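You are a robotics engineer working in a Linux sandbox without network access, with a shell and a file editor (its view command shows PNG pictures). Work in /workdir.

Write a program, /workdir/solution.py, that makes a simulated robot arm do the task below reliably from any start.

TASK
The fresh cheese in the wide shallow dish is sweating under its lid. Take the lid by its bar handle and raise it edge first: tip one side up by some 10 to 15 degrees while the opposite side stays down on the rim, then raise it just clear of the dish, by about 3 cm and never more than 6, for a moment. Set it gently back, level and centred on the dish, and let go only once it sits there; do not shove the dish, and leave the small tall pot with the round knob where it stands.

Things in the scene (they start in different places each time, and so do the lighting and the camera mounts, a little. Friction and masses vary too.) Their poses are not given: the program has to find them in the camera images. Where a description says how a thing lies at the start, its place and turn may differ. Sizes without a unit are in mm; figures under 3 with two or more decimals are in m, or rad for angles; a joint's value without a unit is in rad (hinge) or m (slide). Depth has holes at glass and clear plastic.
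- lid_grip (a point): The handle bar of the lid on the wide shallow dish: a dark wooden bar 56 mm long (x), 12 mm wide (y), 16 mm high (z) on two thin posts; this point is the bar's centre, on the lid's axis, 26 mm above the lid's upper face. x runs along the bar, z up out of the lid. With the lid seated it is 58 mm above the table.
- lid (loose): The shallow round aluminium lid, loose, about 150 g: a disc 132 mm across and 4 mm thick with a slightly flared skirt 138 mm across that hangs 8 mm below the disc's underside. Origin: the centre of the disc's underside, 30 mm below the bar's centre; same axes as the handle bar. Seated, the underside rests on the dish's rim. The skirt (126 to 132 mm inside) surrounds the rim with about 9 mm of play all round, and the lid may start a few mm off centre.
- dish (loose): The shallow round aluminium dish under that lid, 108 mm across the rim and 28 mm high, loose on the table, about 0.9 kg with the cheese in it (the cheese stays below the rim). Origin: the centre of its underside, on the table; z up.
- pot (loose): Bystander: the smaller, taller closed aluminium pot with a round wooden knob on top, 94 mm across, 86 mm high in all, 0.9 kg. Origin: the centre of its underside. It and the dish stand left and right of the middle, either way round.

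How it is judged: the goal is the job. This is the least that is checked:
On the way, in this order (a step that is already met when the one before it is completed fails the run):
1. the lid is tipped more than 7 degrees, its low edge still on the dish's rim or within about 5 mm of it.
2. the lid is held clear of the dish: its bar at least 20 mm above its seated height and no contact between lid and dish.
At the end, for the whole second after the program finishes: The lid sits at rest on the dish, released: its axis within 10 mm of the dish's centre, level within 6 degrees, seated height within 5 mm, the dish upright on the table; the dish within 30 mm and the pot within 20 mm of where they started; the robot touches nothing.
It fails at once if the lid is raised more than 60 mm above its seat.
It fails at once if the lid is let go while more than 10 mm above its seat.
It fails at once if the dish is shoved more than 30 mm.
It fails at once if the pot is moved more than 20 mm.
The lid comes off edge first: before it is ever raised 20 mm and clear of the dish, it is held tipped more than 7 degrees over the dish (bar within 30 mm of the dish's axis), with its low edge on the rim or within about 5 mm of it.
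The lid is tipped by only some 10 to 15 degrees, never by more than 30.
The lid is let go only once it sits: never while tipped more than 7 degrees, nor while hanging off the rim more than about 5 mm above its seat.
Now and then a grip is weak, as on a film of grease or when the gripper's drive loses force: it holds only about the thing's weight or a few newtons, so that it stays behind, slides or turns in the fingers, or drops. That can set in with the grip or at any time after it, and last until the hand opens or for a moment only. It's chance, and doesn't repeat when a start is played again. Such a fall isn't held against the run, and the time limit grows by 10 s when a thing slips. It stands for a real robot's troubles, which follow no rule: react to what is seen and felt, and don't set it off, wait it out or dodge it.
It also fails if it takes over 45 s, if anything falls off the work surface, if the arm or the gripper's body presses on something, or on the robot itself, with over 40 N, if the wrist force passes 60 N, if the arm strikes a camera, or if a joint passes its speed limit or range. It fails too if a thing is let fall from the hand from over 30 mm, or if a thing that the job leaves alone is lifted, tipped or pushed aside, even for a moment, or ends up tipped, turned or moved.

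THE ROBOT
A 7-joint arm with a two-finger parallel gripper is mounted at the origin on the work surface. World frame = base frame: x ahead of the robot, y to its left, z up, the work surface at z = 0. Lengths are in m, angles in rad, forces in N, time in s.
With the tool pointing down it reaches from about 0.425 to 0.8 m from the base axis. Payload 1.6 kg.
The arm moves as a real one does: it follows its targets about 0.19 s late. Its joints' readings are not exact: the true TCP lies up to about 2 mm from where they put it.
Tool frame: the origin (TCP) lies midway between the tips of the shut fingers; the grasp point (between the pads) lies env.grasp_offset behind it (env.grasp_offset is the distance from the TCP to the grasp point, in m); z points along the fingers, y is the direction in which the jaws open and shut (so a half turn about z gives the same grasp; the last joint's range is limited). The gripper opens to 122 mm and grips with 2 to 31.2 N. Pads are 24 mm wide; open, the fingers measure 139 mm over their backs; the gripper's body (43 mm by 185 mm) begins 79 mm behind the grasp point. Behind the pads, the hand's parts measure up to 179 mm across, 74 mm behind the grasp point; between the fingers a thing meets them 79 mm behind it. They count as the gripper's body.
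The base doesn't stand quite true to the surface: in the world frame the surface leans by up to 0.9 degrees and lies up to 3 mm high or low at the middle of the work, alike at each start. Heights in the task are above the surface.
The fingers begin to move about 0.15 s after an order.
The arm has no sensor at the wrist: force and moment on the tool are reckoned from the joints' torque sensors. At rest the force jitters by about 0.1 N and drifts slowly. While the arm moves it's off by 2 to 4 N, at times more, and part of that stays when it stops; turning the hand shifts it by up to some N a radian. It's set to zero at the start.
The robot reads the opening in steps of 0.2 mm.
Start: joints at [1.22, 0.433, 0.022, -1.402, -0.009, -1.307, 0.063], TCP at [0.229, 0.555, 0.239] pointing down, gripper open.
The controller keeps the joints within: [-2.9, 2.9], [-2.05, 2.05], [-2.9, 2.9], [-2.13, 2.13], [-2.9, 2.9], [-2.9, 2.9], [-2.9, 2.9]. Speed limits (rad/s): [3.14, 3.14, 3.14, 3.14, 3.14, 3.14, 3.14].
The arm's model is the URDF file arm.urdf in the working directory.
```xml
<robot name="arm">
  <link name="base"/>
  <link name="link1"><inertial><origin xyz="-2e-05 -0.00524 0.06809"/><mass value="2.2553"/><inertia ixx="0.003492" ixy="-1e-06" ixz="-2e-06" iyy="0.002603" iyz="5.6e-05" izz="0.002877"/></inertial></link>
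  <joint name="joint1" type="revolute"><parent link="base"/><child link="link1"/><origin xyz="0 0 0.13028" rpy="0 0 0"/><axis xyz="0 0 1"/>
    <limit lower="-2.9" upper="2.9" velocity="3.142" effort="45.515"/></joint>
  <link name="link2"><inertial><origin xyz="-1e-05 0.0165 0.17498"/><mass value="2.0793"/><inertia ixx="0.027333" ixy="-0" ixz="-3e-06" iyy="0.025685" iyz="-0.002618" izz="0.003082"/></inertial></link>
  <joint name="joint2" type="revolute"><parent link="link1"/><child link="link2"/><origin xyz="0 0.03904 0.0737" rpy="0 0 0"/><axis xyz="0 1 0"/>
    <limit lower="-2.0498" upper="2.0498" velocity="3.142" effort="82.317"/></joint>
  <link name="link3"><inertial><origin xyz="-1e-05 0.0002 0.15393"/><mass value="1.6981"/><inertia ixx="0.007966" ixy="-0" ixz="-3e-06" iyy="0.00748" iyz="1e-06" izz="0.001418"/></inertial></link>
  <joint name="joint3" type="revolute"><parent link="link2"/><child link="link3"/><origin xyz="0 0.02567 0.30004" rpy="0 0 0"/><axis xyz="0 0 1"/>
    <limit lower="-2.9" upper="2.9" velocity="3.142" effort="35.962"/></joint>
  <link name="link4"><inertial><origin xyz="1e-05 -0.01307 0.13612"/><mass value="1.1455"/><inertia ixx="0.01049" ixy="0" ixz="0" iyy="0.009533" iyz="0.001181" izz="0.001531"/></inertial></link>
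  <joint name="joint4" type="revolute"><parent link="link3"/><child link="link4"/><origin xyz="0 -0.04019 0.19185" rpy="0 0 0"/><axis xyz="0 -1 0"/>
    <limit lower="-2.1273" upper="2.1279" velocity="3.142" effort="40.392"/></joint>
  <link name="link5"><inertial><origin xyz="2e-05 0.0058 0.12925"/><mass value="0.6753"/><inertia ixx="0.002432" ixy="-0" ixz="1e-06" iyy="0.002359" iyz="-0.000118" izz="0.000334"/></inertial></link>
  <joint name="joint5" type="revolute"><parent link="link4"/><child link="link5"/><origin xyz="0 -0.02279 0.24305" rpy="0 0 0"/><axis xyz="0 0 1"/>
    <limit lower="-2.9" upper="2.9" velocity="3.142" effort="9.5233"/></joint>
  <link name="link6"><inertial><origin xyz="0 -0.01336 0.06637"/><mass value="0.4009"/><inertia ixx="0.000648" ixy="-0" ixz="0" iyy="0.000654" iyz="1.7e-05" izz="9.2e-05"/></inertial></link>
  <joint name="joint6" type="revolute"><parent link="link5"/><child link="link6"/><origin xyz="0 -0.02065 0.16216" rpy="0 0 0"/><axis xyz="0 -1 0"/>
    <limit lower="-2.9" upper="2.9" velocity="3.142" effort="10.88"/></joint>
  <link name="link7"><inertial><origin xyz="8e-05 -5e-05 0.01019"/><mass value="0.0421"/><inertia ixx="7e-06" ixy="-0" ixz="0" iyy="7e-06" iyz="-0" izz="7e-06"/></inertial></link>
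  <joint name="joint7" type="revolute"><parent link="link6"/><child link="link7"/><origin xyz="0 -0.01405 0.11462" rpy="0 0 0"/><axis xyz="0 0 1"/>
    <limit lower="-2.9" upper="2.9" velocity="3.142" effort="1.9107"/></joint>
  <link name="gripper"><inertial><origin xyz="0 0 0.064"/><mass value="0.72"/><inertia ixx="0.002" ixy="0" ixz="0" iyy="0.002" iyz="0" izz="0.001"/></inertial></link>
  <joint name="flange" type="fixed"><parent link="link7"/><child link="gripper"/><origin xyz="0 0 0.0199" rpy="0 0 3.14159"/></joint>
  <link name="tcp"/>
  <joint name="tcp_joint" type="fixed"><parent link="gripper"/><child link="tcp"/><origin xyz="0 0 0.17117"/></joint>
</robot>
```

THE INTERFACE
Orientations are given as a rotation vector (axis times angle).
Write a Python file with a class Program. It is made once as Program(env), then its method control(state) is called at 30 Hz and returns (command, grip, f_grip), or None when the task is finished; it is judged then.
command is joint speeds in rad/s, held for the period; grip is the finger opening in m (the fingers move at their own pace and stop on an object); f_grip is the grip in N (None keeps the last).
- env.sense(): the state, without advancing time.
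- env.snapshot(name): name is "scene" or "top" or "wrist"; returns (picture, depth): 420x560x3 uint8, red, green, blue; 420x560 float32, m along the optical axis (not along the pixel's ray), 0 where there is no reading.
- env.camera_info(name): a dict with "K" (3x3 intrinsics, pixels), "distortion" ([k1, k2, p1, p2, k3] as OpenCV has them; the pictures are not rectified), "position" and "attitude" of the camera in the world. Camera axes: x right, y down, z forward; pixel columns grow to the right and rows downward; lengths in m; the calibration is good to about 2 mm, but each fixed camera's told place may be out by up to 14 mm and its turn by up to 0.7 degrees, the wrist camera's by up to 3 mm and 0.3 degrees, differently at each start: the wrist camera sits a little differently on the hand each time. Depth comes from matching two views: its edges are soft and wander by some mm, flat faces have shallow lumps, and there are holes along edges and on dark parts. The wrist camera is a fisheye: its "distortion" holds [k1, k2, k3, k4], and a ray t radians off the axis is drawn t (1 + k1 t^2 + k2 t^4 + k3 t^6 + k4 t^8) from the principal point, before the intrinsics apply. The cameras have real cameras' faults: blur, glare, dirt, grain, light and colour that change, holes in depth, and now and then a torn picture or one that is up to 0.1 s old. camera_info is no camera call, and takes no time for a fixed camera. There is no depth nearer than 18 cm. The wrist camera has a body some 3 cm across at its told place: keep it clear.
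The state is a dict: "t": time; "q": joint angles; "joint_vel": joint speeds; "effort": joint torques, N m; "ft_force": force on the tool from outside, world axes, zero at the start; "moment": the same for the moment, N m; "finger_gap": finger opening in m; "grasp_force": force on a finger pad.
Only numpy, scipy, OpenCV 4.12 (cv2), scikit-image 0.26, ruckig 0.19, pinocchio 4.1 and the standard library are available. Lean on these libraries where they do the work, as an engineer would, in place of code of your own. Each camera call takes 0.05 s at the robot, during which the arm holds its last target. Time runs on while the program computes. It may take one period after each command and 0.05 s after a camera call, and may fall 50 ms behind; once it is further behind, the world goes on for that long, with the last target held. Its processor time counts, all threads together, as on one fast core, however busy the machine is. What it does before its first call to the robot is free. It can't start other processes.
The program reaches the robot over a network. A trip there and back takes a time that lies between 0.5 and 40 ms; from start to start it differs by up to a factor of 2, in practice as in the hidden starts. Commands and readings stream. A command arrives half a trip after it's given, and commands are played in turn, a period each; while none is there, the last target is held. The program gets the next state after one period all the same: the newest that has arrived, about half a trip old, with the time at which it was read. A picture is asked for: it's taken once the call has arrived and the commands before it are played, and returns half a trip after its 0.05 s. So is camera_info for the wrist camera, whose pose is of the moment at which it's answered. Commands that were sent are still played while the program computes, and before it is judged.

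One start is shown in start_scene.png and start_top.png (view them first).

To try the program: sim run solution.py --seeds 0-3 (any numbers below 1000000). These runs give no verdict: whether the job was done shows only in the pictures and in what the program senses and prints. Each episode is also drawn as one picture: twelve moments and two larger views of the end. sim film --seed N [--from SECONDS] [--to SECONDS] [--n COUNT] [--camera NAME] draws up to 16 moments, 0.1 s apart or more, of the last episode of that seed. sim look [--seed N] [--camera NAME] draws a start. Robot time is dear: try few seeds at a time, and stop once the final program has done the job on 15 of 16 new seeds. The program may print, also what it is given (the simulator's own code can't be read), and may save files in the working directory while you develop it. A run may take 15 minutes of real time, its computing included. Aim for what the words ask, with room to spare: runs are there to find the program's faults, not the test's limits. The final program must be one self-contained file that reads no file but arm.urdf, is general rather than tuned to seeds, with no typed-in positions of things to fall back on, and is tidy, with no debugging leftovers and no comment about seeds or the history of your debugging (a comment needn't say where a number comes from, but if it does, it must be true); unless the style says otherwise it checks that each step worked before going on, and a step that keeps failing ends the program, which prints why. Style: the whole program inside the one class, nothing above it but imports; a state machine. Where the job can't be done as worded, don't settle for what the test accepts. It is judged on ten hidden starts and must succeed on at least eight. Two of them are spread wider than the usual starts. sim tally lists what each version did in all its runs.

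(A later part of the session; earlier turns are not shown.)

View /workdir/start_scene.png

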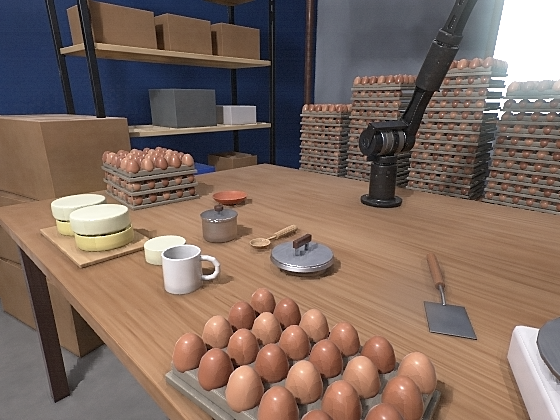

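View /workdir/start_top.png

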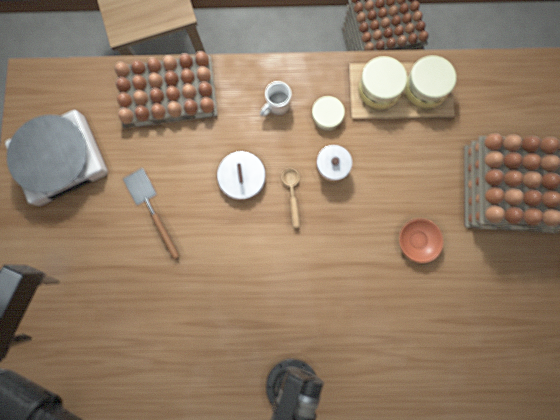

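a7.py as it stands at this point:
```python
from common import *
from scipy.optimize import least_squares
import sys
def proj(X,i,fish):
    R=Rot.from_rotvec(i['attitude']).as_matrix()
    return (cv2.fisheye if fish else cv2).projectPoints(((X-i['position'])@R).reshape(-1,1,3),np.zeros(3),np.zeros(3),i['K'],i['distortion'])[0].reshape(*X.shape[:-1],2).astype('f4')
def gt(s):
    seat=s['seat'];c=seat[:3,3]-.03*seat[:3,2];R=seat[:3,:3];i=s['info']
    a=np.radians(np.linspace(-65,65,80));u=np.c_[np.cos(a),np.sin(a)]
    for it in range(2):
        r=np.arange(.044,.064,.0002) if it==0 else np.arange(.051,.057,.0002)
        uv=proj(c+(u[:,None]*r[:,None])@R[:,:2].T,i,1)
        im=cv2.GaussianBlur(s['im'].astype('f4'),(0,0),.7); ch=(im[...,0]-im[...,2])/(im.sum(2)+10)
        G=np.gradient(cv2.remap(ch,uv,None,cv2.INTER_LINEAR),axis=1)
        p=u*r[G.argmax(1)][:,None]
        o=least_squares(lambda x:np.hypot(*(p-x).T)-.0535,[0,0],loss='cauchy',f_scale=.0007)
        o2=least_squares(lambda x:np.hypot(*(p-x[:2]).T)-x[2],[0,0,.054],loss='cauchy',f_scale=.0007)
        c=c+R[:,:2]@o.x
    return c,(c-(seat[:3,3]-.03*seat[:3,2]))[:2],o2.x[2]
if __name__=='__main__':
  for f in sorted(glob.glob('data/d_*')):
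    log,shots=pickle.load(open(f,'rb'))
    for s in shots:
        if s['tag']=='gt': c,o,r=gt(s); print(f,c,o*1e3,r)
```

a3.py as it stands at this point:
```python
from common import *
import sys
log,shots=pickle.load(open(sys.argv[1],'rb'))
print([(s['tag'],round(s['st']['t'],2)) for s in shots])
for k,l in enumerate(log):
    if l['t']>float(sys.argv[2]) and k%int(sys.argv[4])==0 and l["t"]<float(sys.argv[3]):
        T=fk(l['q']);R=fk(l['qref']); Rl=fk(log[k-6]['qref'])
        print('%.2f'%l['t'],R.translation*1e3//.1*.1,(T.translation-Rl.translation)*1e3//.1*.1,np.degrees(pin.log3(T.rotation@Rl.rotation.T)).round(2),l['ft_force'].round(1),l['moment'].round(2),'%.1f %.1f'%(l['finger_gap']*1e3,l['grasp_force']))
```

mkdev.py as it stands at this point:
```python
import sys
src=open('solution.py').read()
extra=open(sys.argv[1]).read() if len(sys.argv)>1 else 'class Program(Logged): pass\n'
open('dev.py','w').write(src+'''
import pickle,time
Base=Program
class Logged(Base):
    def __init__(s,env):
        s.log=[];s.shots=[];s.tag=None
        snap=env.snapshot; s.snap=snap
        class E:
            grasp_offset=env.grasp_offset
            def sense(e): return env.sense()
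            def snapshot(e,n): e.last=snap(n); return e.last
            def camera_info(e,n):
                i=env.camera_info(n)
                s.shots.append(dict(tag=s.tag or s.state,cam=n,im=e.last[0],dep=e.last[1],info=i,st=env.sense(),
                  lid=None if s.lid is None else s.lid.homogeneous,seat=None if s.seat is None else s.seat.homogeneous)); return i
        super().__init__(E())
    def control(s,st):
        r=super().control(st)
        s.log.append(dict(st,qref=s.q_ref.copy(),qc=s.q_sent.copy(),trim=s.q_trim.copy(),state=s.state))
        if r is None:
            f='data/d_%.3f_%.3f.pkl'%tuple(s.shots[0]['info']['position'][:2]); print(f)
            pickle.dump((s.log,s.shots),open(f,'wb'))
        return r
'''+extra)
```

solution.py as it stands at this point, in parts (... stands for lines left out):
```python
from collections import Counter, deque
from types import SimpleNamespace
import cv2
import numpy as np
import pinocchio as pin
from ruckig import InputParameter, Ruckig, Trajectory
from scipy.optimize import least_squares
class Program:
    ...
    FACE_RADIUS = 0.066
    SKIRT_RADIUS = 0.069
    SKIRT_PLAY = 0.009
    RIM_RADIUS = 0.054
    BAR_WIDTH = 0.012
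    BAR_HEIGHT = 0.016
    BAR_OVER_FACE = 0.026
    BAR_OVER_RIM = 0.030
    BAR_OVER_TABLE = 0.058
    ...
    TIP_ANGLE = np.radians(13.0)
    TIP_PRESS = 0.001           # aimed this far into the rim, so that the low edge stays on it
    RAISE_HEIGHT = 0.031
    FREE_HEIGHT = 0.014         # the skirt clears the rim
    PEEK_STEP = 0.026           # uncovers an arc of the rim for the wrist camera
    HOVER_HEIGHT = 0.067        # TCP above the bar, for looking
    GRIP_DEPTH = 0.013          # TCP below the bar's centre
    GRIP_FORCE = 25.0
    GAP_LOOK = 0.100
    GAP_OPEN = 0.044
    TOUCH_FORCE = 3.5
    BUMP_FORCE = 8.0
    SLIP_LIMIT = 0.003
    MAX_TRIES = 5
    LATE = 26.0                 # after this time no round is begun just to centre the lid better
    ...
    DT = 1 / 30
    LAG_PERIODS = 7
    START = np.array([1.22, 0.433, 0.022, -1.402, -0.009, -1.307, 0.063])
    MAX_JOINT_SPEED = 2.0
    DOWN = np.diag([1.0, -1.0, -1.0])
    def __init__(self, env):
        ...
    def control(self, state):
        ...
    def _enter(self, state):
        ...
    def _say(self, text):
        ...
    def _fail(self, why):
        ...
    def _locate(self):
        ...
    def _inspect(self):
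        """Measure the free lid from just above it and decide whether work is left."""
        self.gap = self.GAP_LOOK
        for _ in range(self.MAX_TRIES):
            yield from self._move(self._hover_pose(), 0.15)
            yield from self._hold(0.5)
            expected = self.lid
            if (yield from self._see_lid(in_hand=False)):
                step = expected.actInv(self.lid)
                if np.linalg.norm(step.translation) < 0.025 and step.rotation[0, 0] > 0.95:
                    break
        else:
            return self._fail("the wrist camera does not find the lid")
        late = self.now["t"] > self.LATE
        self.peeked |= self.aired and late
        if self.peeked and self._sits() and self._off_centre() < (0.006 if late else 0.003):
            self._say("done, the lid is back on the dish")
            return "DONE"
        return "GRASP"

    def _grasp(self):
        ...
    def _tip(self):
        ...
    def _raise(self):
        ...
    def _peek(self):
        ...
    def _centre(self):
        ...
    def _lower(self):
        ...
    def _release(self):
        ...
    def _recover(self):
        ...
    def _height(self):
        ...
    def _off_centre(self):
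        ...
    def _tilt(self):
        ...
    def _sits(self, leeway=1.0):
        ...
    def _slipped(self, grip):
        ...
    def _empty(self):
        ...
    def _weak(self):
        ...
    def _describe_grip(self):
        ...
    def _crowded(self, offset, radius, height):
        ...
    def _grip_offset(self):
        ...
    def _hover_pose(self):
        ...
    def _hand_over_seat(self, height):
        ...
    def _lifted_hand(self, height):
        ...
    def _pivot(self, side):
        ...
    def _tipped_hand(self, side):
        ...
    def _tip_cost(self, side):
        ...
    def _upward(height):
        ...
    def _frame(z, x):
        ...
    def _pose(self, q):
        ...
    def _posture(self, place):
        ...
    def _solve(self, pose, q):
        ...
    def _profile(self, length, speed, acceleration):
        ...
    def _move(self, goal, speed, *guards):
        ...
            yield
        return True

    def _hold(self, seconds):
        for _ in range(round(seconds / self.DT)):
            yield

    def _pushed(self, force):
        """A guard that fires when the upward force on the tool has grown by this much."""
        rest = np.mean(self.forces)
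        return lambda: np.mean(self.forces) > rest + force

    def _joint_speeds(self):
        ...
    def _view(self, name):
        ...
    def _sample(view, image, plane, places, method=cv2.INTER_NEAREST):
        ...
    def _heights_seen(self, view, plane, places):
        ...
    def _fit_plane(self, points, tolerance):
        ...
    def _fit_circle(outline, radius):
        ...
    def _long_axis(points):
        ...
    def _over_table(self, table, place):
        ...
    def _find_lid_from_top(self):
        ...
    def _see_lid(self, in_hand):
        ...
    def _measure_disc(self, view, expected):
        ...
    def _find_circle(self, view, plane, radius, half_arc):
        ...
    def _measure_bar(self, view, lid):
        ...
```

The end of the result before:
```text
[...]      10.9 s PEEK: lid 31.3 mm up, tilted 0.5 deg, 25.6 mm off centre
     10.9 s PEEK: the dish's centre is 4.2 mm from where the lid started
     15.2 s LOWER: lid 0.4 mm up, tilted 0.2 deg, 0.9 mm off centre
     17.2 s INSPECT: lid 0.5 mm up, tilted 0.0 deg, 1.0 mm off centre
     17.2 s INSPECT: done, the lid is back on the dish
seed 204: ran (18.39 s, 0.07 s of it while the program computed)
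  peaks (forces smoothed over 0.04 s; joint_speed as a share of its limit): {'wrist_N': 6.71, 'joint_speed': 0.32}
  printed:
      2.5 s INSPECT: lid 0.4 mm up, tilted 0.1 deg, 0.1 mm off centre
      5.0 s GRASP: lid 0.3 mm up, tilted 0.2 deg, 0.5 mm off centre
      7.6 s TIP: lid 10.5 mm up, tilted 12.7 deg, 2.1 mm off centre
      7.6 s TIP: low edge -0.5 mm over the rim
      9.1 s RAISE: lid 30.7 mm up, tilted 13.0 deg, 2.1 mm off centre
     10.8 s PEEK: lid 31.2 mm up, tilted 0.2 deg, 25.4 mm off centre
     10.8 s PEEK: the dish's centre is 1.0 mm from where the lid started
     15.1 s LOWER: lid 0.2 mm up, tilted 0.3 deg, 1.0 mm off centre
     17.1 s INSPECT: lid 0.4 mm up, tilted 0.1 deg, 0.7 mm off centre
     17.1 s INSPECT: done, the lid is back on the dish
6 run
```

```bash
cd /workdir; cp data/d_0.345_0.001.pkl old/s102a.pkl; sed -i 's/trim=s.q_trim.copy(),//' mkdev.py; python mkdev.py; sim run dev.py --seeds 102 | grep "PEEK\|TIP\|GRASP"; cat > a13.py <<'E'
from a7 import *
T=[]
for f in ['old/s102a.pkl','data/d_0.345_0.001.pkl']:
    log,shots=pickle.load(open(f,'rb'))
    for a,b in zip(shots,shots[1:]): print(a['tag'],None if b['lid'] is None else (b['lid'][:3,3]*1e3).round(1),None if b['seat'] is None else (b['seat'][:3,3]*1e3).round(1),abs(a['st']['joint_vel']).max().round(3))
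    k=[i for i,s in enumerate(shots) if s['tag']=='PEEK'][-1]; s=shots[k]; seat=shots[k+1]['seat']
    c=np.array([*pickle.load(open('old/s102a.pkl','rb'))[1][2]['seat'][:2,3]])
    row=[]
    for sh,dz in((shots[1],-.026),(s,-.03),(s,-.058),(shots[1],-.058)):
        g=np.dstack(np.mgrid[-.1:.1:.0005,-.1:.1:.0005]); X=np.dstack([g+c,np.full(g.shape[:2],seat[2,3]+dz)])
        im=cv2.remap(sh['im'][...,::-1].copy(),proj(X,sh['info'],1),None,cv2.INTER_CUBIC)
        if dz==-.03: cv2.circle(im,tuple((((seat[:2,3]-c)/.0005+200)[::-1]).round().astype(int).tolist()),108,(0,255,0),1)
        if dz==-.026: cv2.circle(im,tuple((((shots[2]['seat'][:2,3]-c)/.0005+200)[::-1]).round().astype(int).tolist()),132,(0,255,0),1)
        row.append(im)
    T.append(np.hstack(row))
cv2.imwrite('m.png',np.vstack(T))
E
python a13.py; python a3.py old/s102a.pkl 5 10 5
```

View /workdir/m.png

```text
      5.3 s GRASP: lid 0.6 mm up, tilted 0.0 deg, 2.9 mm off centre
      7.9 s TIP: lid 10.9 mm up, tilted 12.5 deg, 3.9 mm off centre
      7.9 s TIP: low edge 0.2 mm over the rim
     11.1 s PEEK: lid 31.2 mm up, tilted 0.3 deg, 25.7 mm off centre
     11.2 s PEEK: the dish's centre is 1.7 mm from where the lid started
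LOCATE [614.1 289.9  65.2] None 0.04
INSPECT [603.5 284.8  55.9] [603.5 284.8  55.3] 0.029
GRASP [604.5 283.2  56.2] [603.5 284.8  55.6] 0.002
TIP [612.2 287.4  66.3] [603.5 284.8  55.5] 0.003
RAISE [611.8 288.   86.2] [603.5 284.8  55.5] 0.002
PEEK [615.  263.3  85.8] [603.5 284.8  55.5] 0.004
PEEK [615.  263.3  85.8] [607.  280.5  55.4] 0.002
LOWER [610.3 279.   55.5] [607.  280.5  55.5] 0.003
INSPECT [610.3 279.4  55.9] [607.  280.5  55.3] 0.009
GRASP [610.9 279.2  56. ] [607.  280.5  55.6] 0.001
LOWER [607.9 281.1  55.5] [607.  280.5  55.5] 0.001
LOCATE [614.1 289.9  65.2] None 0.04
INSPECT [605.4 280.4  55.9] [605.4 280.4  55.2] 0.082
GRASP [604.4 283.1  56.1] [605.4 280.4  55.5] 0.002
TIP [612.  287.3  66.3] [605.4 280.4  55.5] 0.001
RAISE [611.5 287.9  86.1] [605.4 280.4  55.4] 0.002
PEEK [618.  257.6  86.3] [605.4 280.4  55.4] 0.003
PEEK [618.  257.6  86.3] [607.  280.8  55.4] 0.002
LOWER [607.3 281.   55.5] [607.  280.8  55.5] 0.004
[('LOCATE', 0.05), ('INSPECT', 3.28), ('GRASP', 5.84), ('TIP', 8.46), ('RAISE', 9.95), ('PEEK', 11.68), ('PEEK', 11.73), ('LOWER', 16.68), ('INSPECT', 19.04), ('GRASP', 21.47), ('LOWER', 26.15), ('INSPECT', 27.98)]
5.02 [603.4 284.9  42.9] [-0.9  1.6  0. ] [0.06 0.01 0.05] [1.4 0.  1.7] [ 0.02 -0.02 -0.02] 44.1 0.0
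5.18 [603.4 284.9  42.9] [-1.   1.6 -0.2] [0.06 0.01 0.08] [1.3 0.1 1.4] [ 0.   -0.04 -0.01] 44.1 0.0
5.35 [603.4 284.9  42.9] [-1.1  1.6 -0.3] [0.06 0.02 0.08] [1.3 0.2 1.4] [ 0.01 -0.03 -0.01] 34.6 0.0
5.52 [603.4 284.9  42.9] [-1.2  1.5 -0.4] [0.04 0.05 0.07] [ 1.1 -0.3  2.5] [ 0.01 -0.01 -0.02] 12.0 25.0
5.68 [603.4 284.9  42.9] [-1.2  1.5 -0.4] [0.04 0.04 0.07] [ 1.2 -0.3  1.7] [ 0.01 -0.01 -0.02] 12.0 25.0
5.91 [603.4 284.9  42.9] [-1.2  1.5 -0.4] [0.04 0.04 0.06] [ 1.  -0.3  2.2] [0.01 0.   0.01] 12.0 25.0
6.08 [603.5 285.   43.2] [-1.2  1.5 -0.4] [0.04 0.04 0.06] [ 0.8 -0.2  2.8] [-0.02  0.   -0.02] 12.0 25.0
6.24 [603.8 285.1  44.1] [-1.3  1.5 -0.7] [ 0.07 -0.04  0.07] [ 1.2 -0.1  4.8] [ 0.04 -0.11 -0.03] 12.0 25.0
6.41 [604.2 285.3  45.2] [-1.2  1.3 -0.9] [ 0.08 -0.04  0.15] [ 0.5 -0.2  3.8] [ 0.06 -0.09 -0.02] 12.0 25.0
6.58 [604.6 285.5  46.3] [-0.7  1.1 -0.9] [ 0.15 -0.08  0.32] [-0.7 -0.6  3.6] [ 0.1  -0.1   0.05] 12.0 25.0
6.74 [605.1 285.8  47.4] [-0.1  0.4 -0.9] [ 0.15 -0.1   0.14] [-0.4 -0.3  2.5] [ 0.17 -0.17  0.05] 12.0 25.0
6.91 [605.6 286.   48.5] [-0.3  0.5 -0.8] [ 0.1  -0.1   0.04] [0.2 0.2 1.8] [ 0.11 -0.23  0.02] 12.0 25.0
7.08 [606.1 286.2  49.6] [-0.4  0.5 -0.7] [ 0.05 -0.1  -0.07] [0.6 0.4 2. ] [ 0.06 -0.28 -0.  ] 12.0 25.0
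7.24 [606.6 286.5  50.6] [-0.6  0.9 -0.6] [-0.01 -0.11 -0.43] [1.  0.1 3.2] [ 0.02 -0.32 -0.03] 12.0 25.0
7.41 [607.1 286.8  51.7] [-0.7  0.9 -0.5] [ 0.03 -0.09 -0.22] [0.8 0.1 3.1] [ 0.03 -0.3  -0.02] 12.0 25.0
7.58 [607.7 287.   52.7] [-1.   1.6 -0.5] [ 0.11 -0.06 -0.09] [ 1.  -0.6  3.4] [ 0.05 -0.33  0.01] 12.0 25.0
7.74 [608.  287.2  53.3] [-1.   1.8 -0.4] [ 0.12 -0.1   0.02] [ 0.6 -0.8  2.9] [ 0.01 -0.35  0.02] 12.0 25.0
7.91 [608.1 287.3  53.5] [-1.   1.9 -0.4] [ 0.14 -0.13  0.06] [ 0.4 -0.7  3.4] [ 0.05 -0.31  0.03] 12.0 25.0
8.07 [608.1 287.3  53.5] [-1.   1.8 -0.4] [ 0.11 -0.07  0.08] [ 1.7 -0.   3. ] [ 0.05 -0.36 -0.01] 12.0 25.0
8.24 [608.1 287.3  53.5] [-1.   1.8 -0.3] [ 0.08 -0.01  0.09] [1.4 0.1 2.9] [ 0.06 -0.37 -0.02] 12.0 25.0
8.41 [608.1 287.3  53.5] [-1.   1.8 -0.3] [0.07 0.01 0.1 ] [1.5 0.1 3.1] [ 0.08 -0.39 -0.01] 12.0 25.0
8.62 [608.1 287.3  54.3] [-1.   1.8 -0.3] [0.07 0.01 0.1 ] [1.5 0.  3.1] [ 0.08 -0.37 -0.01] 12.0 25.0
8.79 [608.1 287.3  57.8] [-1.   1.8 -0.7] [0.06 0.03 0.11] [1.8 0.3 2.5] [ 0.14 -0.45 -0.  ] 12.0 25.0
8.96 [608.1 287.3  63.4] [-1.9  1.5 -3. ] [-0.05  0.24  0.15] [0.8 0.2 2.3] [ 0.17 -0.36  0.  ] 12.0 25.0
9.12 [608.1 287.3  69. ] [-3.6  1.1 -7.2] [-0.18  0.65  0.16] [ 1.2  0.2 -0.6] [ 0.11 -0.25 -0.03] 12.0 25.0
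9.29 [608.1 287.3  72.7] [-3.5  1.3 -7.4] [-0.17  0.64  0.17] [ 1.4 -0.8 -0.4] [ 0.09 -0.23  0.01] 12.0 25.0
9.46 [608.1 287.3  73.6] [-2.   2.1 -3.3] [-0.02  0.23  0.15] [ 0.8 -0.4 -2.3] [ 0.05 -0.25  0.02] 12.0 25.0
9.62 [608.1 287.3  73.6] [-1.6  2.2 -1.4] [0.03 0.09 0.15] [-0.3 -0.2 -1.7] [ 0.06 -0.21  0.  ] 12.0 25.0
9.79 [608.1 287.3  73.6] [-1.5  2.2 -0.7] [0.04 0.05 0.15] [ 0.1  0.4 -0.6] [ 0.08 -0.19 -0.  ] 12.0 25.0
```

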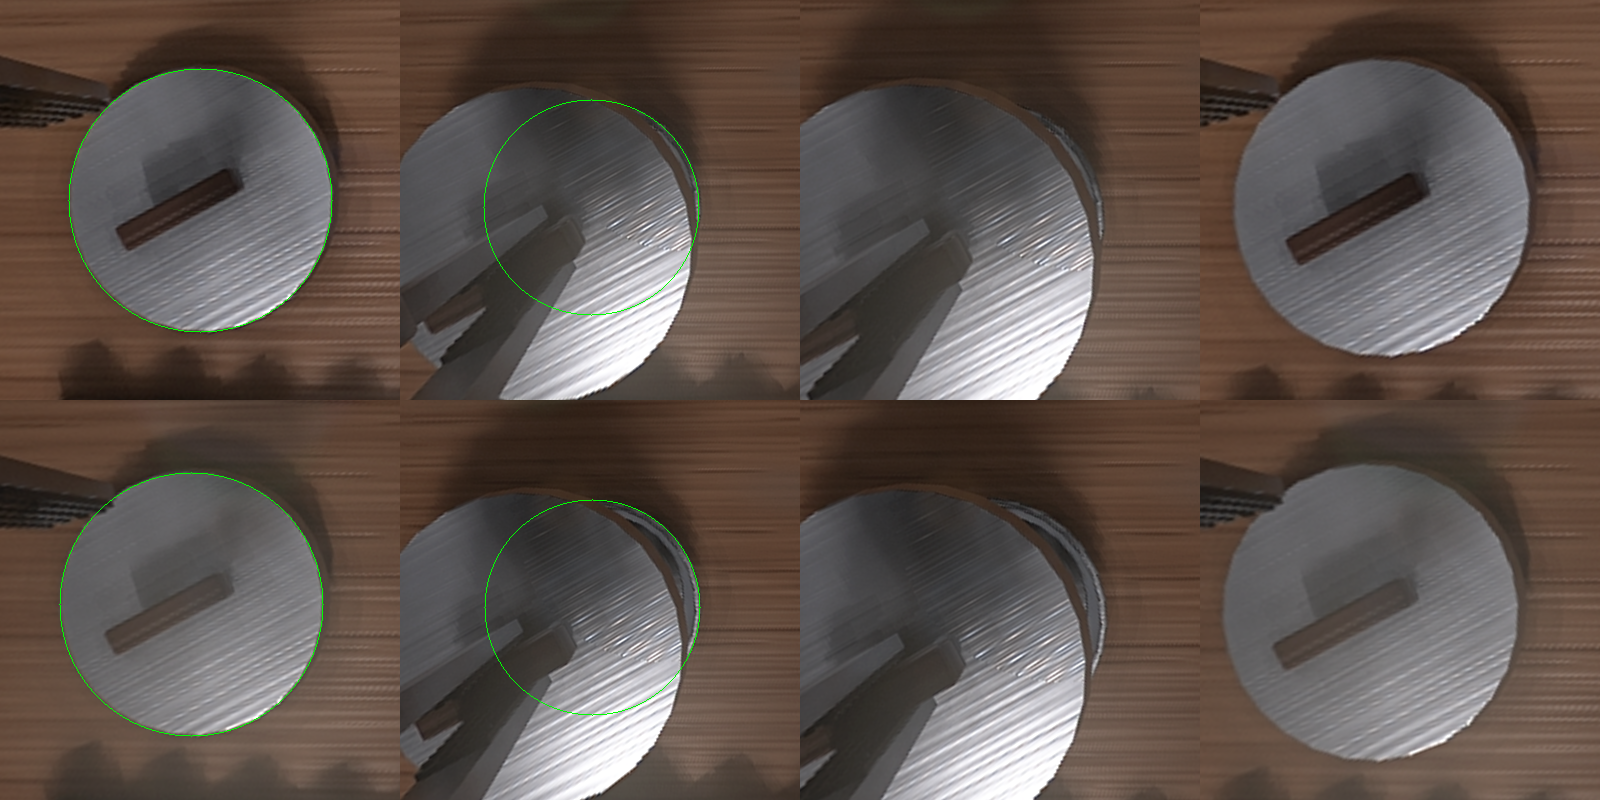

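```bash
cd /workdir; python - <<'E'
s=open('solution.py').read()
def R(a,b):
    global s
    assert s.count(a)==1,a
    s=s.replace(a,b)
R("self._hold(0.5)","self._come_to_rest()")
R('''    def _pushed(''','''    def _come_to_rest(self):
        """Wait until the arm has stopped swaying, for a picture may be a little old."""
        yield from self._hold(self.LAG_PERIODS * self.DT)
        still = 0
        for _ in range(round(1.2 / self.DT)):
            still = still + 1 if np.abs(self.now["joint_vel"]).max() < 0.02 else 0
            if still > 4:
                return
            yield

    def _pushed(''')
open('solution.py','w').write(s)
E
sim run solution.py --seeds 300-307 | grep -v drawn
```

```text
seed 300: ran (18.42 s, 0.07 s of it while the program computed)
  peaks (forces smoothed over 0.04 s; joint_speed as a share of its limit): {'wrist_N': 6.81, 'joint_speed': 0.32}
  printed:
      2.8 s INSPECT: lid 0.6 mm up, tilted 0.0 deg, 0.0 mm off centre
      5.2 s GRASP: lid 0.6 mm up, tilted 0.3 deg, 1.8 mm off centre
      7.8 s TIP: lid 10.6 mm up, tilted 12.5 deg, 5.6 mm off centre
      7.8 s TIP: low edge 0.5 mm over the rim
      9.3 s RAISE: lid 30.8 mm up, tilted 12.8 deg, 2.8 mm off centre
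     11.0 s PEEK: lid 30.4 mm up, tilted 0.1 deg, 26.1 mm off centre
     11.1 s PEEK: the dish's centre is 4.0 mm from where the lid started
     15.3 s LOWER: lid 0.5 mm up, tilted 0.2 deg, 0.7 mm off centre
     17.1 s INSPECT: lid 0.6 mm up, tilted 0.0 deg, 1.0 mm off centre
     17.1 s INSPECT: done, the lid is back on the dish
seed 301: ran (18.92 s, 0.08 s of it while the program computed)
  peaks (forces smoothed over 0.04 s; joint_speed as a share of its limit): {'wrist_N': 6.98, 'joint_speed': 0.32}
  printed:
      3.2 s INSPECT: lid 0.5 mm up, tilted 0.1 deg, 0.0 mm off centre
      5.7 s GRASP: lid 0.4 mm up, tilted 0.1 deg, 0.1 mm off centre
      8.3 s TIP: lid 10.5 mm up, tilted 12.8 deg, 4.2 mm off centre
      8.3 s TIP: low edge -0.1 mm over the rim
      9.8 s RAISE: lid 31.0 mm up, tilted 13.0 deg, 0.4 mm off centre
     11.5 s PEEK: lid 31.1 mm up, tilted 0.1 deg, 26.1 mm off centre
     11.5 s PEEK: the dish's centre is 1.3 mm from where the lid started
     15.7 s LOWER: lid 0.4 mm up, tilted 0.0 deg, 0.8 mm off centre
     17.6 s INSPECT: lid 0.5 mm up, tilted 0.0 deg, 0.7 mm off centre
     17.6 s INSPECT: done, the lid is back on the dish
seed 302: ran (18.29 s, 0.08 s of it while the program computed)
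  peaks (forces smoothed over 0.04 s; joint_speed as a share of its limit): {'wrist_N': 6.06, 'joint_speed': 0.32}
  printed:
      2.7 s INSPECT: lid 0.7 mm up, tilted 0.1 deg, 0.1 mm off centre
      5.0 s GRASP: lid 0.6 mm up, tilted 0.1 deg, 0.1 mm off centre
      7.6 s TIP: lid 11.1 mm up, tilted 13.1 deg, 0.8 mm off centre
      7.6 s TIP: low edge -0.4 mm over the rim
      9.1 s RAISE: lid 31.0 mm up, tilted 13.2 deg, 0.8 mm off centre
     10.8 s PEEK: lid 31.3 mm up, tilted 0.3 deg, 25.8 mm off centre
     10.9 s PEEK: the dish's centre is 4.6 mm from where the lid started
     15.2 s LOWER: lid 0.7 mm up, tilted 0.0 deg, 0.7 mm off centre
     17.0 s INSPECT: lid 0.7 mm up, tilted 0.0 deg, 0.7 mm off centre
     17.0 s INSPECT: done, the lid is back on the dish
seed 303: ran (18.45 s, 0.08 s of it while the program computed)
  peaks (forces smoothed over 0.04 s; joint_speed as a share of its limit): {'wrist_N': 5.85, 'joint_speed': 0.32}
  printed:
      2.8 s INSPECT: lid 0.6 mm up, tilted 0.1 deg, 0.0 mm off centre
      5.2 s GRASP: lid 0.5 mm up, tilted 0.2 deg, 2.0 mm off centre
      7.8 s TIP: lid 11.1 mm up, tilted 12.8 deg, 0.4 mm off centre
      7.8 s TIP: low edge -0.3 mm over the rim
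      9.3 s RAISE: lid 31.3 mm up, tilted 13.1 deg, 0.9 mm off centre
     11.0 s PEEK: lid 31.5 mm up, tilted 0.1 deg, 26.3 mm off centre
     11.0 s PEEK: the dish's centre is 2.3 mm from where the lid started
     15.3 s LOWER: lid 0.5 mm up, tilted 0.2 deg, 1.2 mm off centre
     17.1 s INSPECT: lid 0.6 mm up, tilted 0.0 deg, 1.0 mm off centre
     17.1 s INSPECT: done, the lid is back on the dish
seed 304: ran (18.58 s, 0.07 s of it while the program computed)
  peaks (forces smoothed over 0.04 s; joint_speed as a share of its limit): {'wrist_N': 7.15, 'joint_speed': 0.31}
  printed:
      2.9 s INSPECT: lid 0.6 mm up, tilted 0.1 deg, 0.1 mm off centre
      5.4 s GRASP: lid 0.5 mm up, tilted 0.2 deg, 1.3 mm off centre
      8.0 s TIP: lid 10.4 mm up, tilted 12.2 deg, 4.1 mm off centre
      8.0 s TIP: low edge 0.2 mm over the rim
      9.5 s RAISE: lid 31.0 mm up, tilted 13.1 deg, 2.4 mm off centre
     11.2 s PEEK: lid 31.1 mm up, tilted 0.1 deg, 25.9 mm off centre
     11.2 s PEEK: the dish's centre is 3.4 mm from where the lid started
     15.5 s LOWER: lid 0.5 mm up, tilted 0.2 deg, 0.2 mm off centre
     17.3 s INSPECT: lid 0.5 mm up, tilted 0.0 deg, 0.2 mm off centre
     17.3 s INSPECT: done, the lid is back on the dish
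seed 305: ran (18.72 s, 0.08 s of it while the program computed)
  peaks (forces smoothed over 0.04 s; joint_speed as a share of its limit): {'wrist_N': 5.84, 'joint_speed': 0.32}
  printed:
      3.0 s INSPECT: lid 0.4 mm up, tilted 0.1 deg, 0.1 mm off centre
      5.5 s GRASP: lid 0.3 mm up, tilted 0.1 deg, 0.8 mm off centre
      8.1 s TIP: lid 11.1 mm up, tilted 12.7 deg, 1.2 mm off centre
      8.1 s TIP: low edge -0.0 mm over the rim
      9.6 s RAISE: lid 30.6 mm up, tilted 13.1 deg, 0.8 mm off centre
     11.3 s PEEK: lid 31.4 mm up, tilted 0.1 deg, 25.7 mm off centre
     11.3 s PEEK: the dish's centre is 2.2 mm from where the lid started
     15.6 s LOWER: lid 0.4 mm up, tilted 0.1 deg, 0.2 mm off centre
     17.4 s INSPECT: lid 0.4 mm up, tilted 0.0 deg, 0.2 mm off centre
     17.4 s INSPECT: done, the lid is back on the dish
seed 306: ran (18.92 s, 0.08 s of it while the program computed)
  peaks (forces smoothed over 0.04 s; joint_speed as a share of its limit): {'wrist_N': 4.38, 'joint_speed': 0.32}
  printed:
      3.4 s INSPECT: lid 0.6 mm up, tilted 0.0 deg, 0.0 mm off centre
      5.7 s GRASP: lid 0.5 mm up, tilted 0.2 deg, 1.6 mm off centre
      8.3 s TIP: lid 10.5 mm up, tilted 12.6 deg, 3.0 mm off centre
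      8.3 s TIP: low edge -0.2 mm over the rim
      9.8 s RAISE: lid 31.0 mm up, tilted 12.7 deg, 3.1 mm off centre
     11.6 s PEEK: lid 30.5 mm up, tilted 0.3 deg, 26.2 mm off centre
     11.6 s PEEK: the dish's centre is 2.0 mm from where the lid started
     15.8 s LOWER: lid 0.5 mm up, tilted 0.2 deg, 0.5 mm off centre
     17.6 s INSPECT: lid 0.6 mm up, tilted 0.1 deg, 0.9 mm off centre
     17.6 s INSPECT: done, the lid is back on the dish
seed 307: ran (17.75 s, 0.07 s of it while the program computed)
  peaks (forces smoothed over 0.04 s; joint_speed as a share of its limit): {'wrist_N': 6.48, 'joint_speed': 0.28}
  printed:
      2.2 s INSPECT: lid 0.5 mm up, tilted 0.1 deg, 0.1 mm off centre
      4.7 s GRASP: lid 0.4 mm up, tilted 0.1 deg, 3.3 mm off centre
      7.3 s TIP: lid 11.4 mm up, tilted 12.7 deg, 1.2 mm off centre
      7.3 s TIP: low edge -0.2 mm over the rim
      8.8 s RAISE: lid 31.0 mm up, tilted 13.2 deg, 2.5 mm off centre
     10.5 s PEEK: lid 31.9 mm up, tilted 0.0 deg, 25.7 mm off centre
     10.5 s PEEK: the dish's centre is 5.4 mm from where the lid started
     14.6 s LOWER: lid 0.4 mm up, tilted 0.1 deg, 0.1 mm off centre
     16.4 s INSPECT: lid 0.4 mm up, tilted 0.1 deg, 0.3 mm off centre
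     16.4 s INSPECT: done, the lid is back on the dish
8 run
```

```bash
cd /workdir; sim run solution.py --seeds 308-315; sim tally | tail -8
```

```text
seed 308: ran (18.37 s, 0.08 s of it while the program computed)
  peaks (forces smoothed over 0.04 s; joint_speed as a share of its limit): {'wrist_N': 8.17, 'joint_speed': 0.31}
  printed:
      2.7 s INSPECT: lid 0.6 mm up, tilted 0.1 deg, 0.0 mm off centre
      5.2 s GRASP: lid 0.5 mm up, tilted 0.1 deg, 1.4 mm off centre
      7.8 s TIP: lid 9.8 mm up, tilted 12.1 deg, 5.0 mm off centre
      7.8 s TIP: low edge 0.0 mm over the rim
      9.3 s RAISE: lid 31.6 mm up, tilted 12.9 deg, 2.8 mm off centre
     11.0 s PEEK: lid 30.8 mm up, tilted 0.1 deg, 25.9 mm off centre
     11.1 s PEEK: the dish's centre is 2.4 mm from where the lid started
     15.2 s LOWER: lid 0.5 mm up, tilted 0.2 deg, 0.1 mm off centre
     17.1 s INSPECT: lid 0.6 mm up, tilted 0.1 deg, 0.4 mm off centre
     17.1 s INSPECT: done, the lid is back on the dish
seed 309: ran (18.75 s, 0.09 s of it while the program computed)
  peaks (forces smoothed over 0.04 s; joint_speed as a share of its limit): {'wrist_N': 6.01, 'joint_speed': 0.32}
  printed:
      3.1 s INSPECT: lid 0.3 mm up, tilted 0.1 deg, 0.0 mm off centre
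      5.5 s GRASP: lid 0.2 mm up, tilted 0.3 deg, 0.3 mm off centre
      8.2 s TIP: lid 10.5 mm up, tilted 12.8 deg, 1.6 mm off centre
      8.2 s TIP: low edge -0.7 mm over the rim
      9.7 s RAISE: lid 30.7 mm up, tilted 13.0 deg, 1.1 mm off centre
     11.4 s PEEK: lid 31.2 mm up, tilted 0.0 deg, 25.6 mm off centre
     11.4 s PEEK: the dish's centre is 2.0 mm from where the lid started
     15.7 s LOWER: lid 0.2 mm up, tilted 0.2 deg, 0.2 mm off centre
     17.4 s INSPECT: lid 0.3 mm up, tilted 0.0 deg, 0.1 mm off centre
     17.4 s INSPECT: done, the lid is back on the dish
seed 310: ran (18.52 s, 0.08 s of it while the program computed)
  peaks (forces smoothed over 0.04 s; joint_speed as a share of its limit): {'wrist_N': 7.12, 'joint_speed': 0.31}
  printed:
      2.5 s INSPECT: lid 0.5 mm up, tilted 0.0 deg, 0.0 mm off centre
      5.0 s GRASP: lid 0.4 mm up, tilted 0.2 deg, 0.4 mm off centre
      7.7 s TIP: lid 10.8 mm up, tilted 12.6 deg, 2.9 mm off centre
      7.7 s TIP: low edge 0.1 mm over the rim
      9.2 s RAISE: lid 30.7 mm up, tilted 13.1 deg, 1.6 mm off centre
     10.9 s PEEK: lid 31.0 mm up, tilted 0.1 deg, 26.5 mm off centre
     10.9 s PEEK: the dish's centre is 4.0 mm from where the lid started
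     15.4 s LOWER: lid 0.3 mm up, tilted 0.1 deg, 1.4 mm off centre
     17.2 s INSPECT: lid 0.5 mm up, tilted 0.1 deg, 1.1 mm off centre
     17.2 s INSPECT: done, the lid is back on the dish
seed 311: ran (25.94 s, 0.08 s of it while the program computed)
  peaks (forces smoothed over 0.04 s; joint_speed as a share of its limit): {'wrist_N': 6.79, 'joint_speed': 0.31}
  printed:
      2.8 s INSPECT: lid 0.4 mm up, tilted 0.1 deg, 0.0 mm off centre
      5.2 s GRASP: lid 0.3 mm up, tilted 0.3 deg, 1.2 mm off centre
      5.8 s RECOVER: setting the lid down: opening 12.0 mm, grip 10 N
      5.8 s RECOVER: lid 0.5 mm up, tilted 0.3 deg, 1.9 mm off centre
      8.5 s LOWER: lid 0.3 mm up, tilted 0.3 deg, 0.3 mm off centre
     10.3 s INSPECT: lid 0.5 mm up, tilted 0.1 deg, 0.5 mm off centre
     12.7 s GRASP: lid 0.3 mm up, tilted 0.3 deg, 0.6 mm off centre
     15.3 s TIP: lid 10.5 mm up, tilted 12.7 deg, 3.2 mm off centre
     15.3 s TIP: low edge -0.3 mm over the rim
     16.8 s RAISE: lid 30.8 mm up, tilted 12.9 deg, 1.6 mm off centre
     18.6 s PEEK: lid 30.7 mm up, tilted 0.2 deg, 26.6 mm off centre
     18.6 s PEEK: the dish's centre is 5.3 mm from where the lid started
     22.8 s LOWER: lid 0.3 mm up, tilted 0.2 deg, 0.8 mm off centre
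     24.6 s INSPECT: lid 0.4 mm up, tilted 0.1 deg, 1.0 mm off centre
     24.6 s INSPECT: done, the lid is back on the dish
seed 312: ran (18.16 s, 0.12 s of it while the program computed)
  peaks (forces smoothed over 0.04 s; joint_speed as a share of its limit): {'wrist_N': 5.22, 'joint_speed': 0.31}
  printed:
      2.5 s INSPECT: lid 0.7 mm up, tilted 0.1 deg, 0.1 mm off centre
      5.0 s GRASP: lid 0.5 mm up, tilted 0.2 deg, 2.7 mm off centre
      7.6 s TIP: lid 10.5 mm up, tilted 12.5 deg, 4.8 mm off centre
      7.6 s TIP: low edge 0.3 mm over the rim
      9.1 s RAISE: lid 30.7 mm up, tilted 12.8 deg, 3.9 mm off centre
     10.8 s PEEK: lid 30.6 mm up, tilted 0.1 deg, 26.3 mm off centre
     10.8 s PEEK: the dish's centre is 5.0 mm from where the lid started
     15.0 s LOWER: lid 0.6 mm up, tilted 0.1 deg, 0.7 mm off centre
     16.9 s INSPECT: lid 0.6 mm up, tilted 0.1 deg, 1.0 mm off centre
     16.9 s INSPECT: done, the lid is back on the dish
seed 313: ran (18.19 s, 0.07 s of it while the program computed)
  peaks (forces smoothed over 0.04 s; joint_speed as a share of its limit): {'wrist_N': 10.0, 'joint_speed': 0.35}
  printed:
      2.5 s INSPECT: lid 0.6 mm up, tilted 0.1 deg, 0.0 mm off centre
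      5.0 s GRASP: lid 0.5 mm up, tilted 0.1 deg, 0.2 mm off centre
      7.6 s TIP: lid 10.4 mm up, tilted 12.7 deg, 5.4 mm off centre
      7.6 s TIP: low edge 0.2 mm over the rim
      9.1 s RAISE: lid 31.3 mm up, tilted 12.9 deg, 0.6 mm off centre
     10.8 s PEEK: lid 30.9 mm up, tilted 0.2 deg, 26.1 mm off centre
     10.8 s PEEK: the dish's centre is 2.0 mm from where the lid started
     15.1 s LOWER: lid 0.5 mm up, tilted 0.2 deg, 0.5 mm off centre
     16.9 s INSPECT: lid 0.6 mm up, tilted 0.1 deg, 0.6 mm off centre
     16.9 s INSPECT: done, the lid is back on the dish
seed 314: ran (18.39 s, 0.07 s of it while the program computed)
  peaks (forces smoothed over 0.04 s; joint_speed as a share of its limit): {'wrist_N': 11.29, 'joint_speed': 0.32}
  printed:
      3.0 s INSPECT: lid 0.6 mm up, tilted 0.0 deg, 0.0 mm off centre
      5.3 s GRASP: lid 0.5 mm up, tilted 0.2 deg, 0.4 mm off centre
      7.9 s TIP: lid 10.5 mm up, tilted 12.6 deg, 2.4 mm off centre
      7.9 s TIP: low edge -0.3 mm over the rim
      9.4 s RAISE: lid 31.4 mm up, tilted 12.7 deg, 1.2 mm off centre
     11.1 s PEEK: lid 31.0 mm up, tilted 0.3 deg, 26.3 mm off centre
     11.2 s PEEK: the dish's centre is 1.7 mm from where the lid started
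     15.3 s LOWER: lid 0.5 mm up, tilted 0.1 deg, 0.5 mm off centre
     17.1 s INSPECT: lid 0.5 mm up, tilted 0.1 deg, 0.8 mm off centre
     17.1 s INSPECT: done, the lid is back on the dish
seed 315: ran (17.98 s, 0.08 s of it while the program computed)
  peaks (forces smoothed over 0.04 s; joint_speed as a share of its limit): {'wrist_N': 6.21, 'joint_speed': 0.28}
  printed:
      2.4 s INSPECT: lid 0.7 mm up, tilted 0.1 deg, 0.0 mm off centre
      4.9 s GRASP: lid 0.6 mm up, tilted 0.2 deg, 1.2 mm off centre
      7.5 s TIP: lid 11.0 mm up, tilted 12.9 deg, 1.0 mm off centre
      7.5 s TIP: low edge -0.4 mm over the rim
      9.0 s RAISE: lid 31.3 mm up, tilted 13.1 deg, 0.2 mm off centre
     10.8 s PEEK: lid 31.4 mm up, tilted 0.1 deg, 26.0 mm off centre
     10.8 s PEEK: the dish's centre is 3.0 mm from where the lid started
     14.9 s LOWER: lid 0.5 mm up, tilted 0.1 deg, 0.2 mm off centre
     16.7 s INSPECT: lid 0.7 mm up, tilted 0.1 deg, 0.1 mm off centre
     16.7 s INSPECT: done, the lid is back on the dish
seed 308 drawn, picture: /workdir/pics/film_55_308.png
seed 309 drawn, picture: /workdir/pics/film_55_309.png
seed 310 drawn, picture: /workdir/pics/film_55_310.png
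seed 311 drawn, picture: /workdir/pics/film_55_311.png
seed 312 drawn, picture: /workdir/pics/film_55_312.png
seed 313 drawn, picture: /workdir/pics/film_55_313.png
seed 314 drawn, picture: /workdir/pics/film_55_314.png
seed 315 drawn, picture: /workdir/pics/film_55_315.png
8 run
version 5, dev.py: 4 runs, on seeds 14-17; peak wrist force 8 N, highest fall 0 mm, largest shift of a thing to be left alone 0 mm
version 6, dev.py: 1 runs, on seeds 18; peak wrist force 7 N, highest fall 11 mm, largest shift of a thing to be left alone 3 mm
version 7, dev.py: 1 runs, on seeds 19; peak wrist force 19 N, highest fall 11 mm, largest shift of a thing to be left alone 0 mm
version 8, solution.py: 6 runs, on seeds 100-105; peak wrist force 6 N, highest fall 0 mm, largest shift of a thing to be left alone 0 mm
version 9, dev.py: 1 runs, on seeds 102; peak wrist force 6 N, highest fall 0 mm, largest shift of a thing to be left alone 0 mm
version 10, solution.py: 6 runs, on seeds 102,200-204; peak wrist force 8 N, highest fall 0 mm, largest shift of a thing to be left alone 0 mm
version 11, dev.py: 1 runs, on seeds 102; peak wrist force 6 N, highest fall 0 mm, largest shift of a thing to be left alone 0 mm
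version 12, solution.py as it stands: 16 runs, on seeds 300-315; peak wrist force 11 N, highest fall 0 mm, largest shift of a thing to be left alone 0 mm
```

```bash
cd /workdir; sim tally | head -6; python - <<'E'
from a7 import *
log,shots=pickle.load(open('data/d_0.355_0.000.pkl','rb'))
I=[s for s in shots if s['tag']=='INSPECT'];c=I[-1]['seat'][:3,3];r=[]
for s in (I[0],I[1],I[-1]):
    g=np.dstack(np.mgrid[-.2:.2:.0008,-.2:.2:.0008]); X=np.dstack([g+c[:2],np.full(g.shape[:2],c[2]-.052)])
    r.append(cv2.remap(s['im'][...,::-1].copy(),proj(X,s['info'],1),None,cv2.INTER_CUBIC))
cv2.imwrite('m.png',np.hstack(r+[cv2.absdiff(r[0],r[2])*2]))
E
python -m pyflakes solution.py 2>&1 | head -3; sed -n 1,100p solution.py
```

View /workdir/m.png

View /workdir/pics/film_55_311.png

```text
version 1, probe0.py: 4 runs, on seeds 0-3; peak wrist force 1 N, highest fall 0 mm, largest shift of a thing to be left alone 0 mm
version 2, probe1.py: 2 runs, on seeds 0-1; peak wrist force 15 N, highest fall 0 mm, largest shift of a thing to be left alone 0 mm
version 3, dev.py: 8 runs, on seeds 2-9; peak wrist force 10 N, highest fall 1 mm, largest shift of a thing to be left alone 0 mm
version 4, dev.py: 5 runs, on seeds 1,10-13; peak wrist force 8 N, highest fall 0 mm, largest shift of a thing to be left alone 0 mm
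version 5, dev.py: 4 runs, on seeds 14-17; peak wrist force 8 N, highest fall 0 mm, largest shift of a thing to be left alone 0 mm
version 6, dev.py: 1 runs, on seeds 18; peak wrist force 7 N, highest fall 11 mm, largest shift of a thing to be left alone 3 mm
from collections import Counter, deque
from types import SimpleNamespace

import cv2
import numpy as np
import pinocchio as pin
from ruckig import InputParameter, Ruckig, Trajectory
from scipy.optimize import least_squares


class Program:
    """Airs the cheese: tips the lid on the dish's rim, raises it and sets it back centred.

    LOCATE -> INSPECT -> GRASP -> TIP -> RAISE -> PEEK -> CENTRE -> LOWER -> RELEASE -> INSPECT

    Each state is a generator that yields once per control period and returns the next
    state. A grip that gives way leads through RECOVER to LOWER and RELEASE, and INSPECT then
    decides what is left to do. A lid that lies askew is put right by GRASP -> CENTRE -> LOWER.
    The lid's frame is that of its bar: x along the bar, z up out of the lid.
    """

    # The things
    FACE_RADIUS = 0.066
    SKIRT_RADIUS = 0.069
    SKIRT_PLAY = 0.009
    RIM_RADIUS = 0.054
    BAR_WIDTH = 0.012
    BAR_HEIGHT = 0.016
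    BAR_OVER_FACE = 0.026
    BAR_OVER_RIM = 0.030
    BAR_OVER_TABLE = 0.058

    # The job
    TIP_ANGLE = np.radians(13.0)
    TIP_PRESS = 0.001           # aimed this far into the rim, so that the low edge stays on it
    RAISE_HEIGHT = 0.031
    FREE_HEIGHT = 0.014         # the skirt clears the rim
    PEEK_STEP = 0.026           # uncovers an arc of the rim for the wrist camera
    HOVER_HEIGHT = 0.067        # TCP above the bar, for looking
    GRIP_DEPTH = 0.013          # TCP below the bar's centre
    GRIP_FORCE = 25.0
    GAP_LOOK = 0.100
    GAP_OPEN = 0.044
    TOUCH_FORCE = 3.5
    BUMP_FORCE = 8.0
    SLIP_LIMIT = 0.003
    MAX_TRIES = 5
    LATE = 26.0                 # after this time no round is begun just to centre the lid better

    # The arm
    DT = 1 / 30
    LAG_PERIODS = 7
    START = np.array([1.22, 0.433, 0.022, -1.402, -0.009, -1.307, 0.063])
    MAX_JOINT_SPEED = 2.0
    DOWN = np.diag([1.0, -1.0, -1.0])

    def __init__(self, env):
        self.env = env
        self.model = pin.buildModelFromUrdf("arm.urdf")
        self.data = self.model.createData()
        self.tcp = self.model.getFrameId("tcp")
        self.rng = np.random.default_rng(0)
        self.rays = {}

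        self.now = env.sense()
        # Speeds add up from the controller's first target, which the first reading misses a little.
        at_start = np.abs(self.now["q"] - self.START).max() < 0.02
        self.q_ref = self.START if at_start else np.array(self.now["q"])
        self.q_sent = self.q_ref
        self.past_refs = deque([self.q_ref], maxlen=self.LAG_PERIODS)
        self.forces = deque(maxlen=3)
        self.gap = self.GAP_LOOK

        self.lid = None         # the lid's pose as last seen
        self.held = None        # the lid's pose in the hand
        self.seat = None        # the lid's pose when it sits centred on the dish
        self.clutter = None     # points of other things: x and y from the lid's start, height
        self.aired = False      # the lid has been seen tipped and then raised
        self.peeked = False     # the lid is aired and the dish's centre known as well as it will be
        self.entries = Counter()
        self.states = {
            "LOCATE": self._locate, "INSPECT": self._inspect, "GRASP": self._grasp,
            "TIP": self._tip, "RAISE": self._raise, "PEEK": self._peek, "CENTRE": self._centre,
            "LOWER": self._lower, "RELEASE": self._release, "RECOVER": self._recover,
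        }
        self._enter("LOCATE")

    # ---------------------------------------------------------------- state machine

    def control(self, state):
        self.now = state
        self.forces.append(state["ft_force"][2])
        while self.state in self.states:
            try:
                next(self.steps)
            except StopIteration as end:
                self._enter(end.value)
            else:
                return self._joint_speeds(), self.gap, self.GRIP_FORCE
        return None
```

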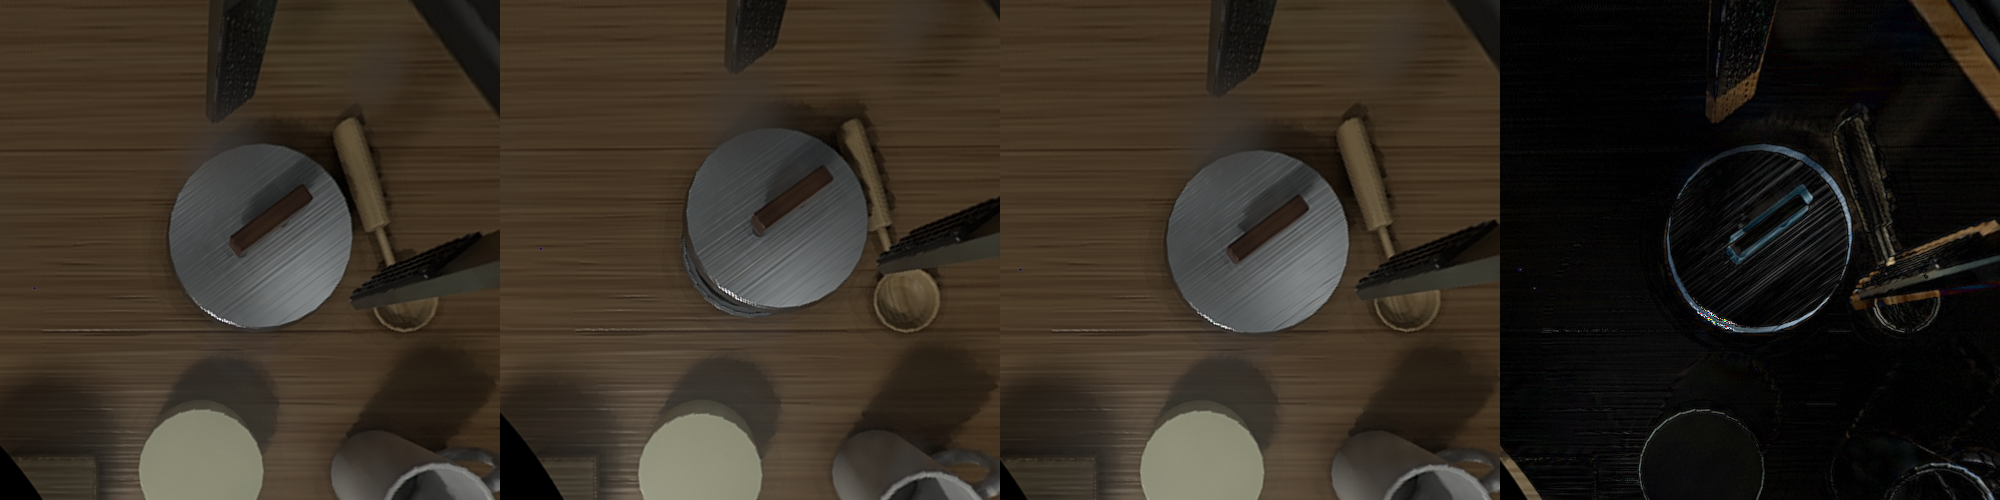

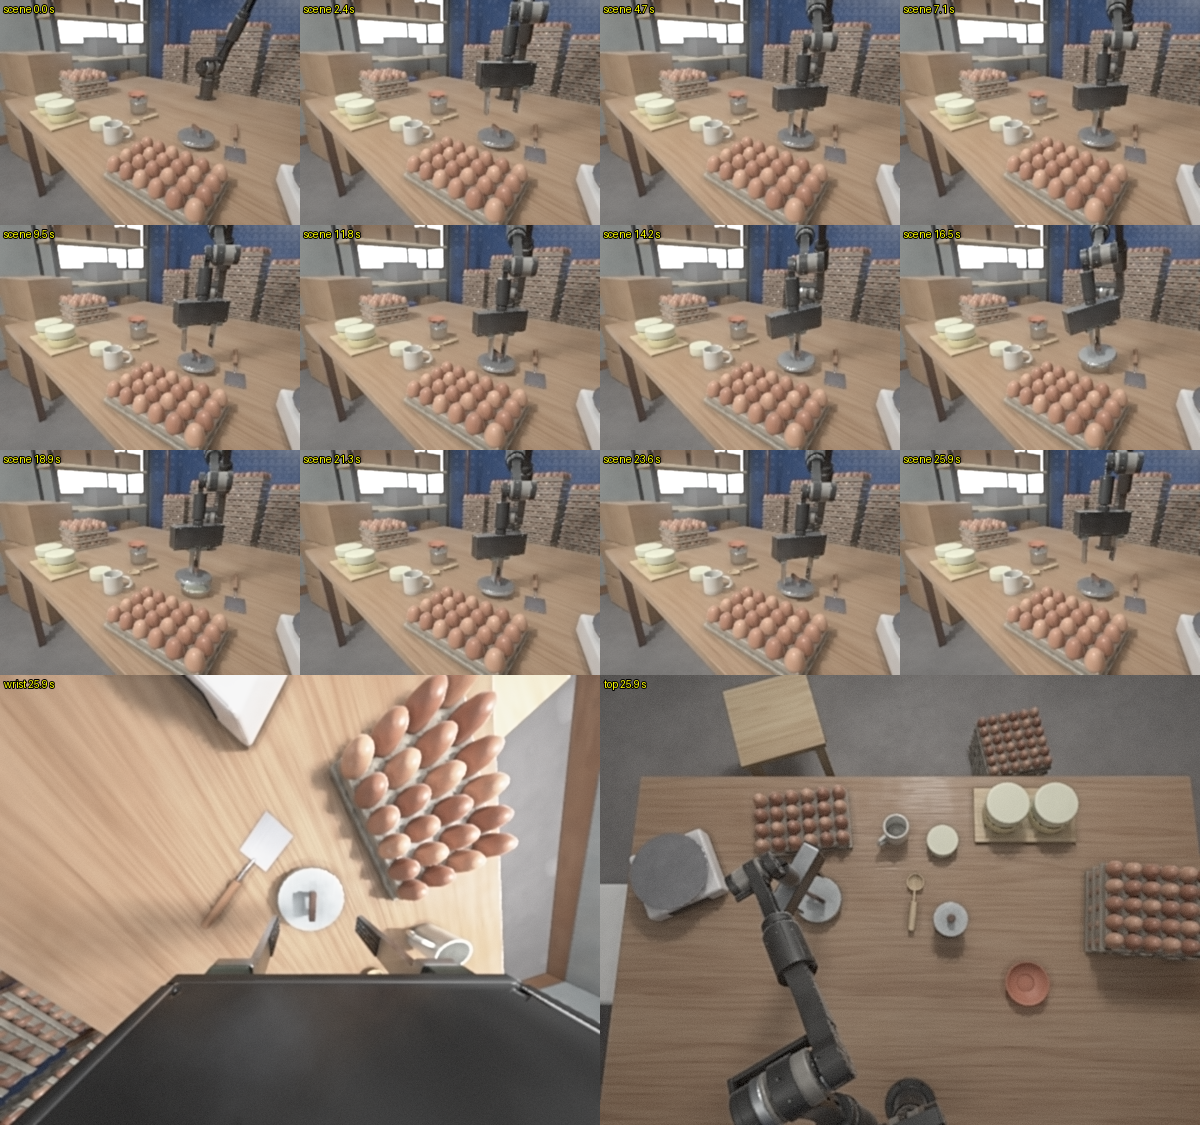

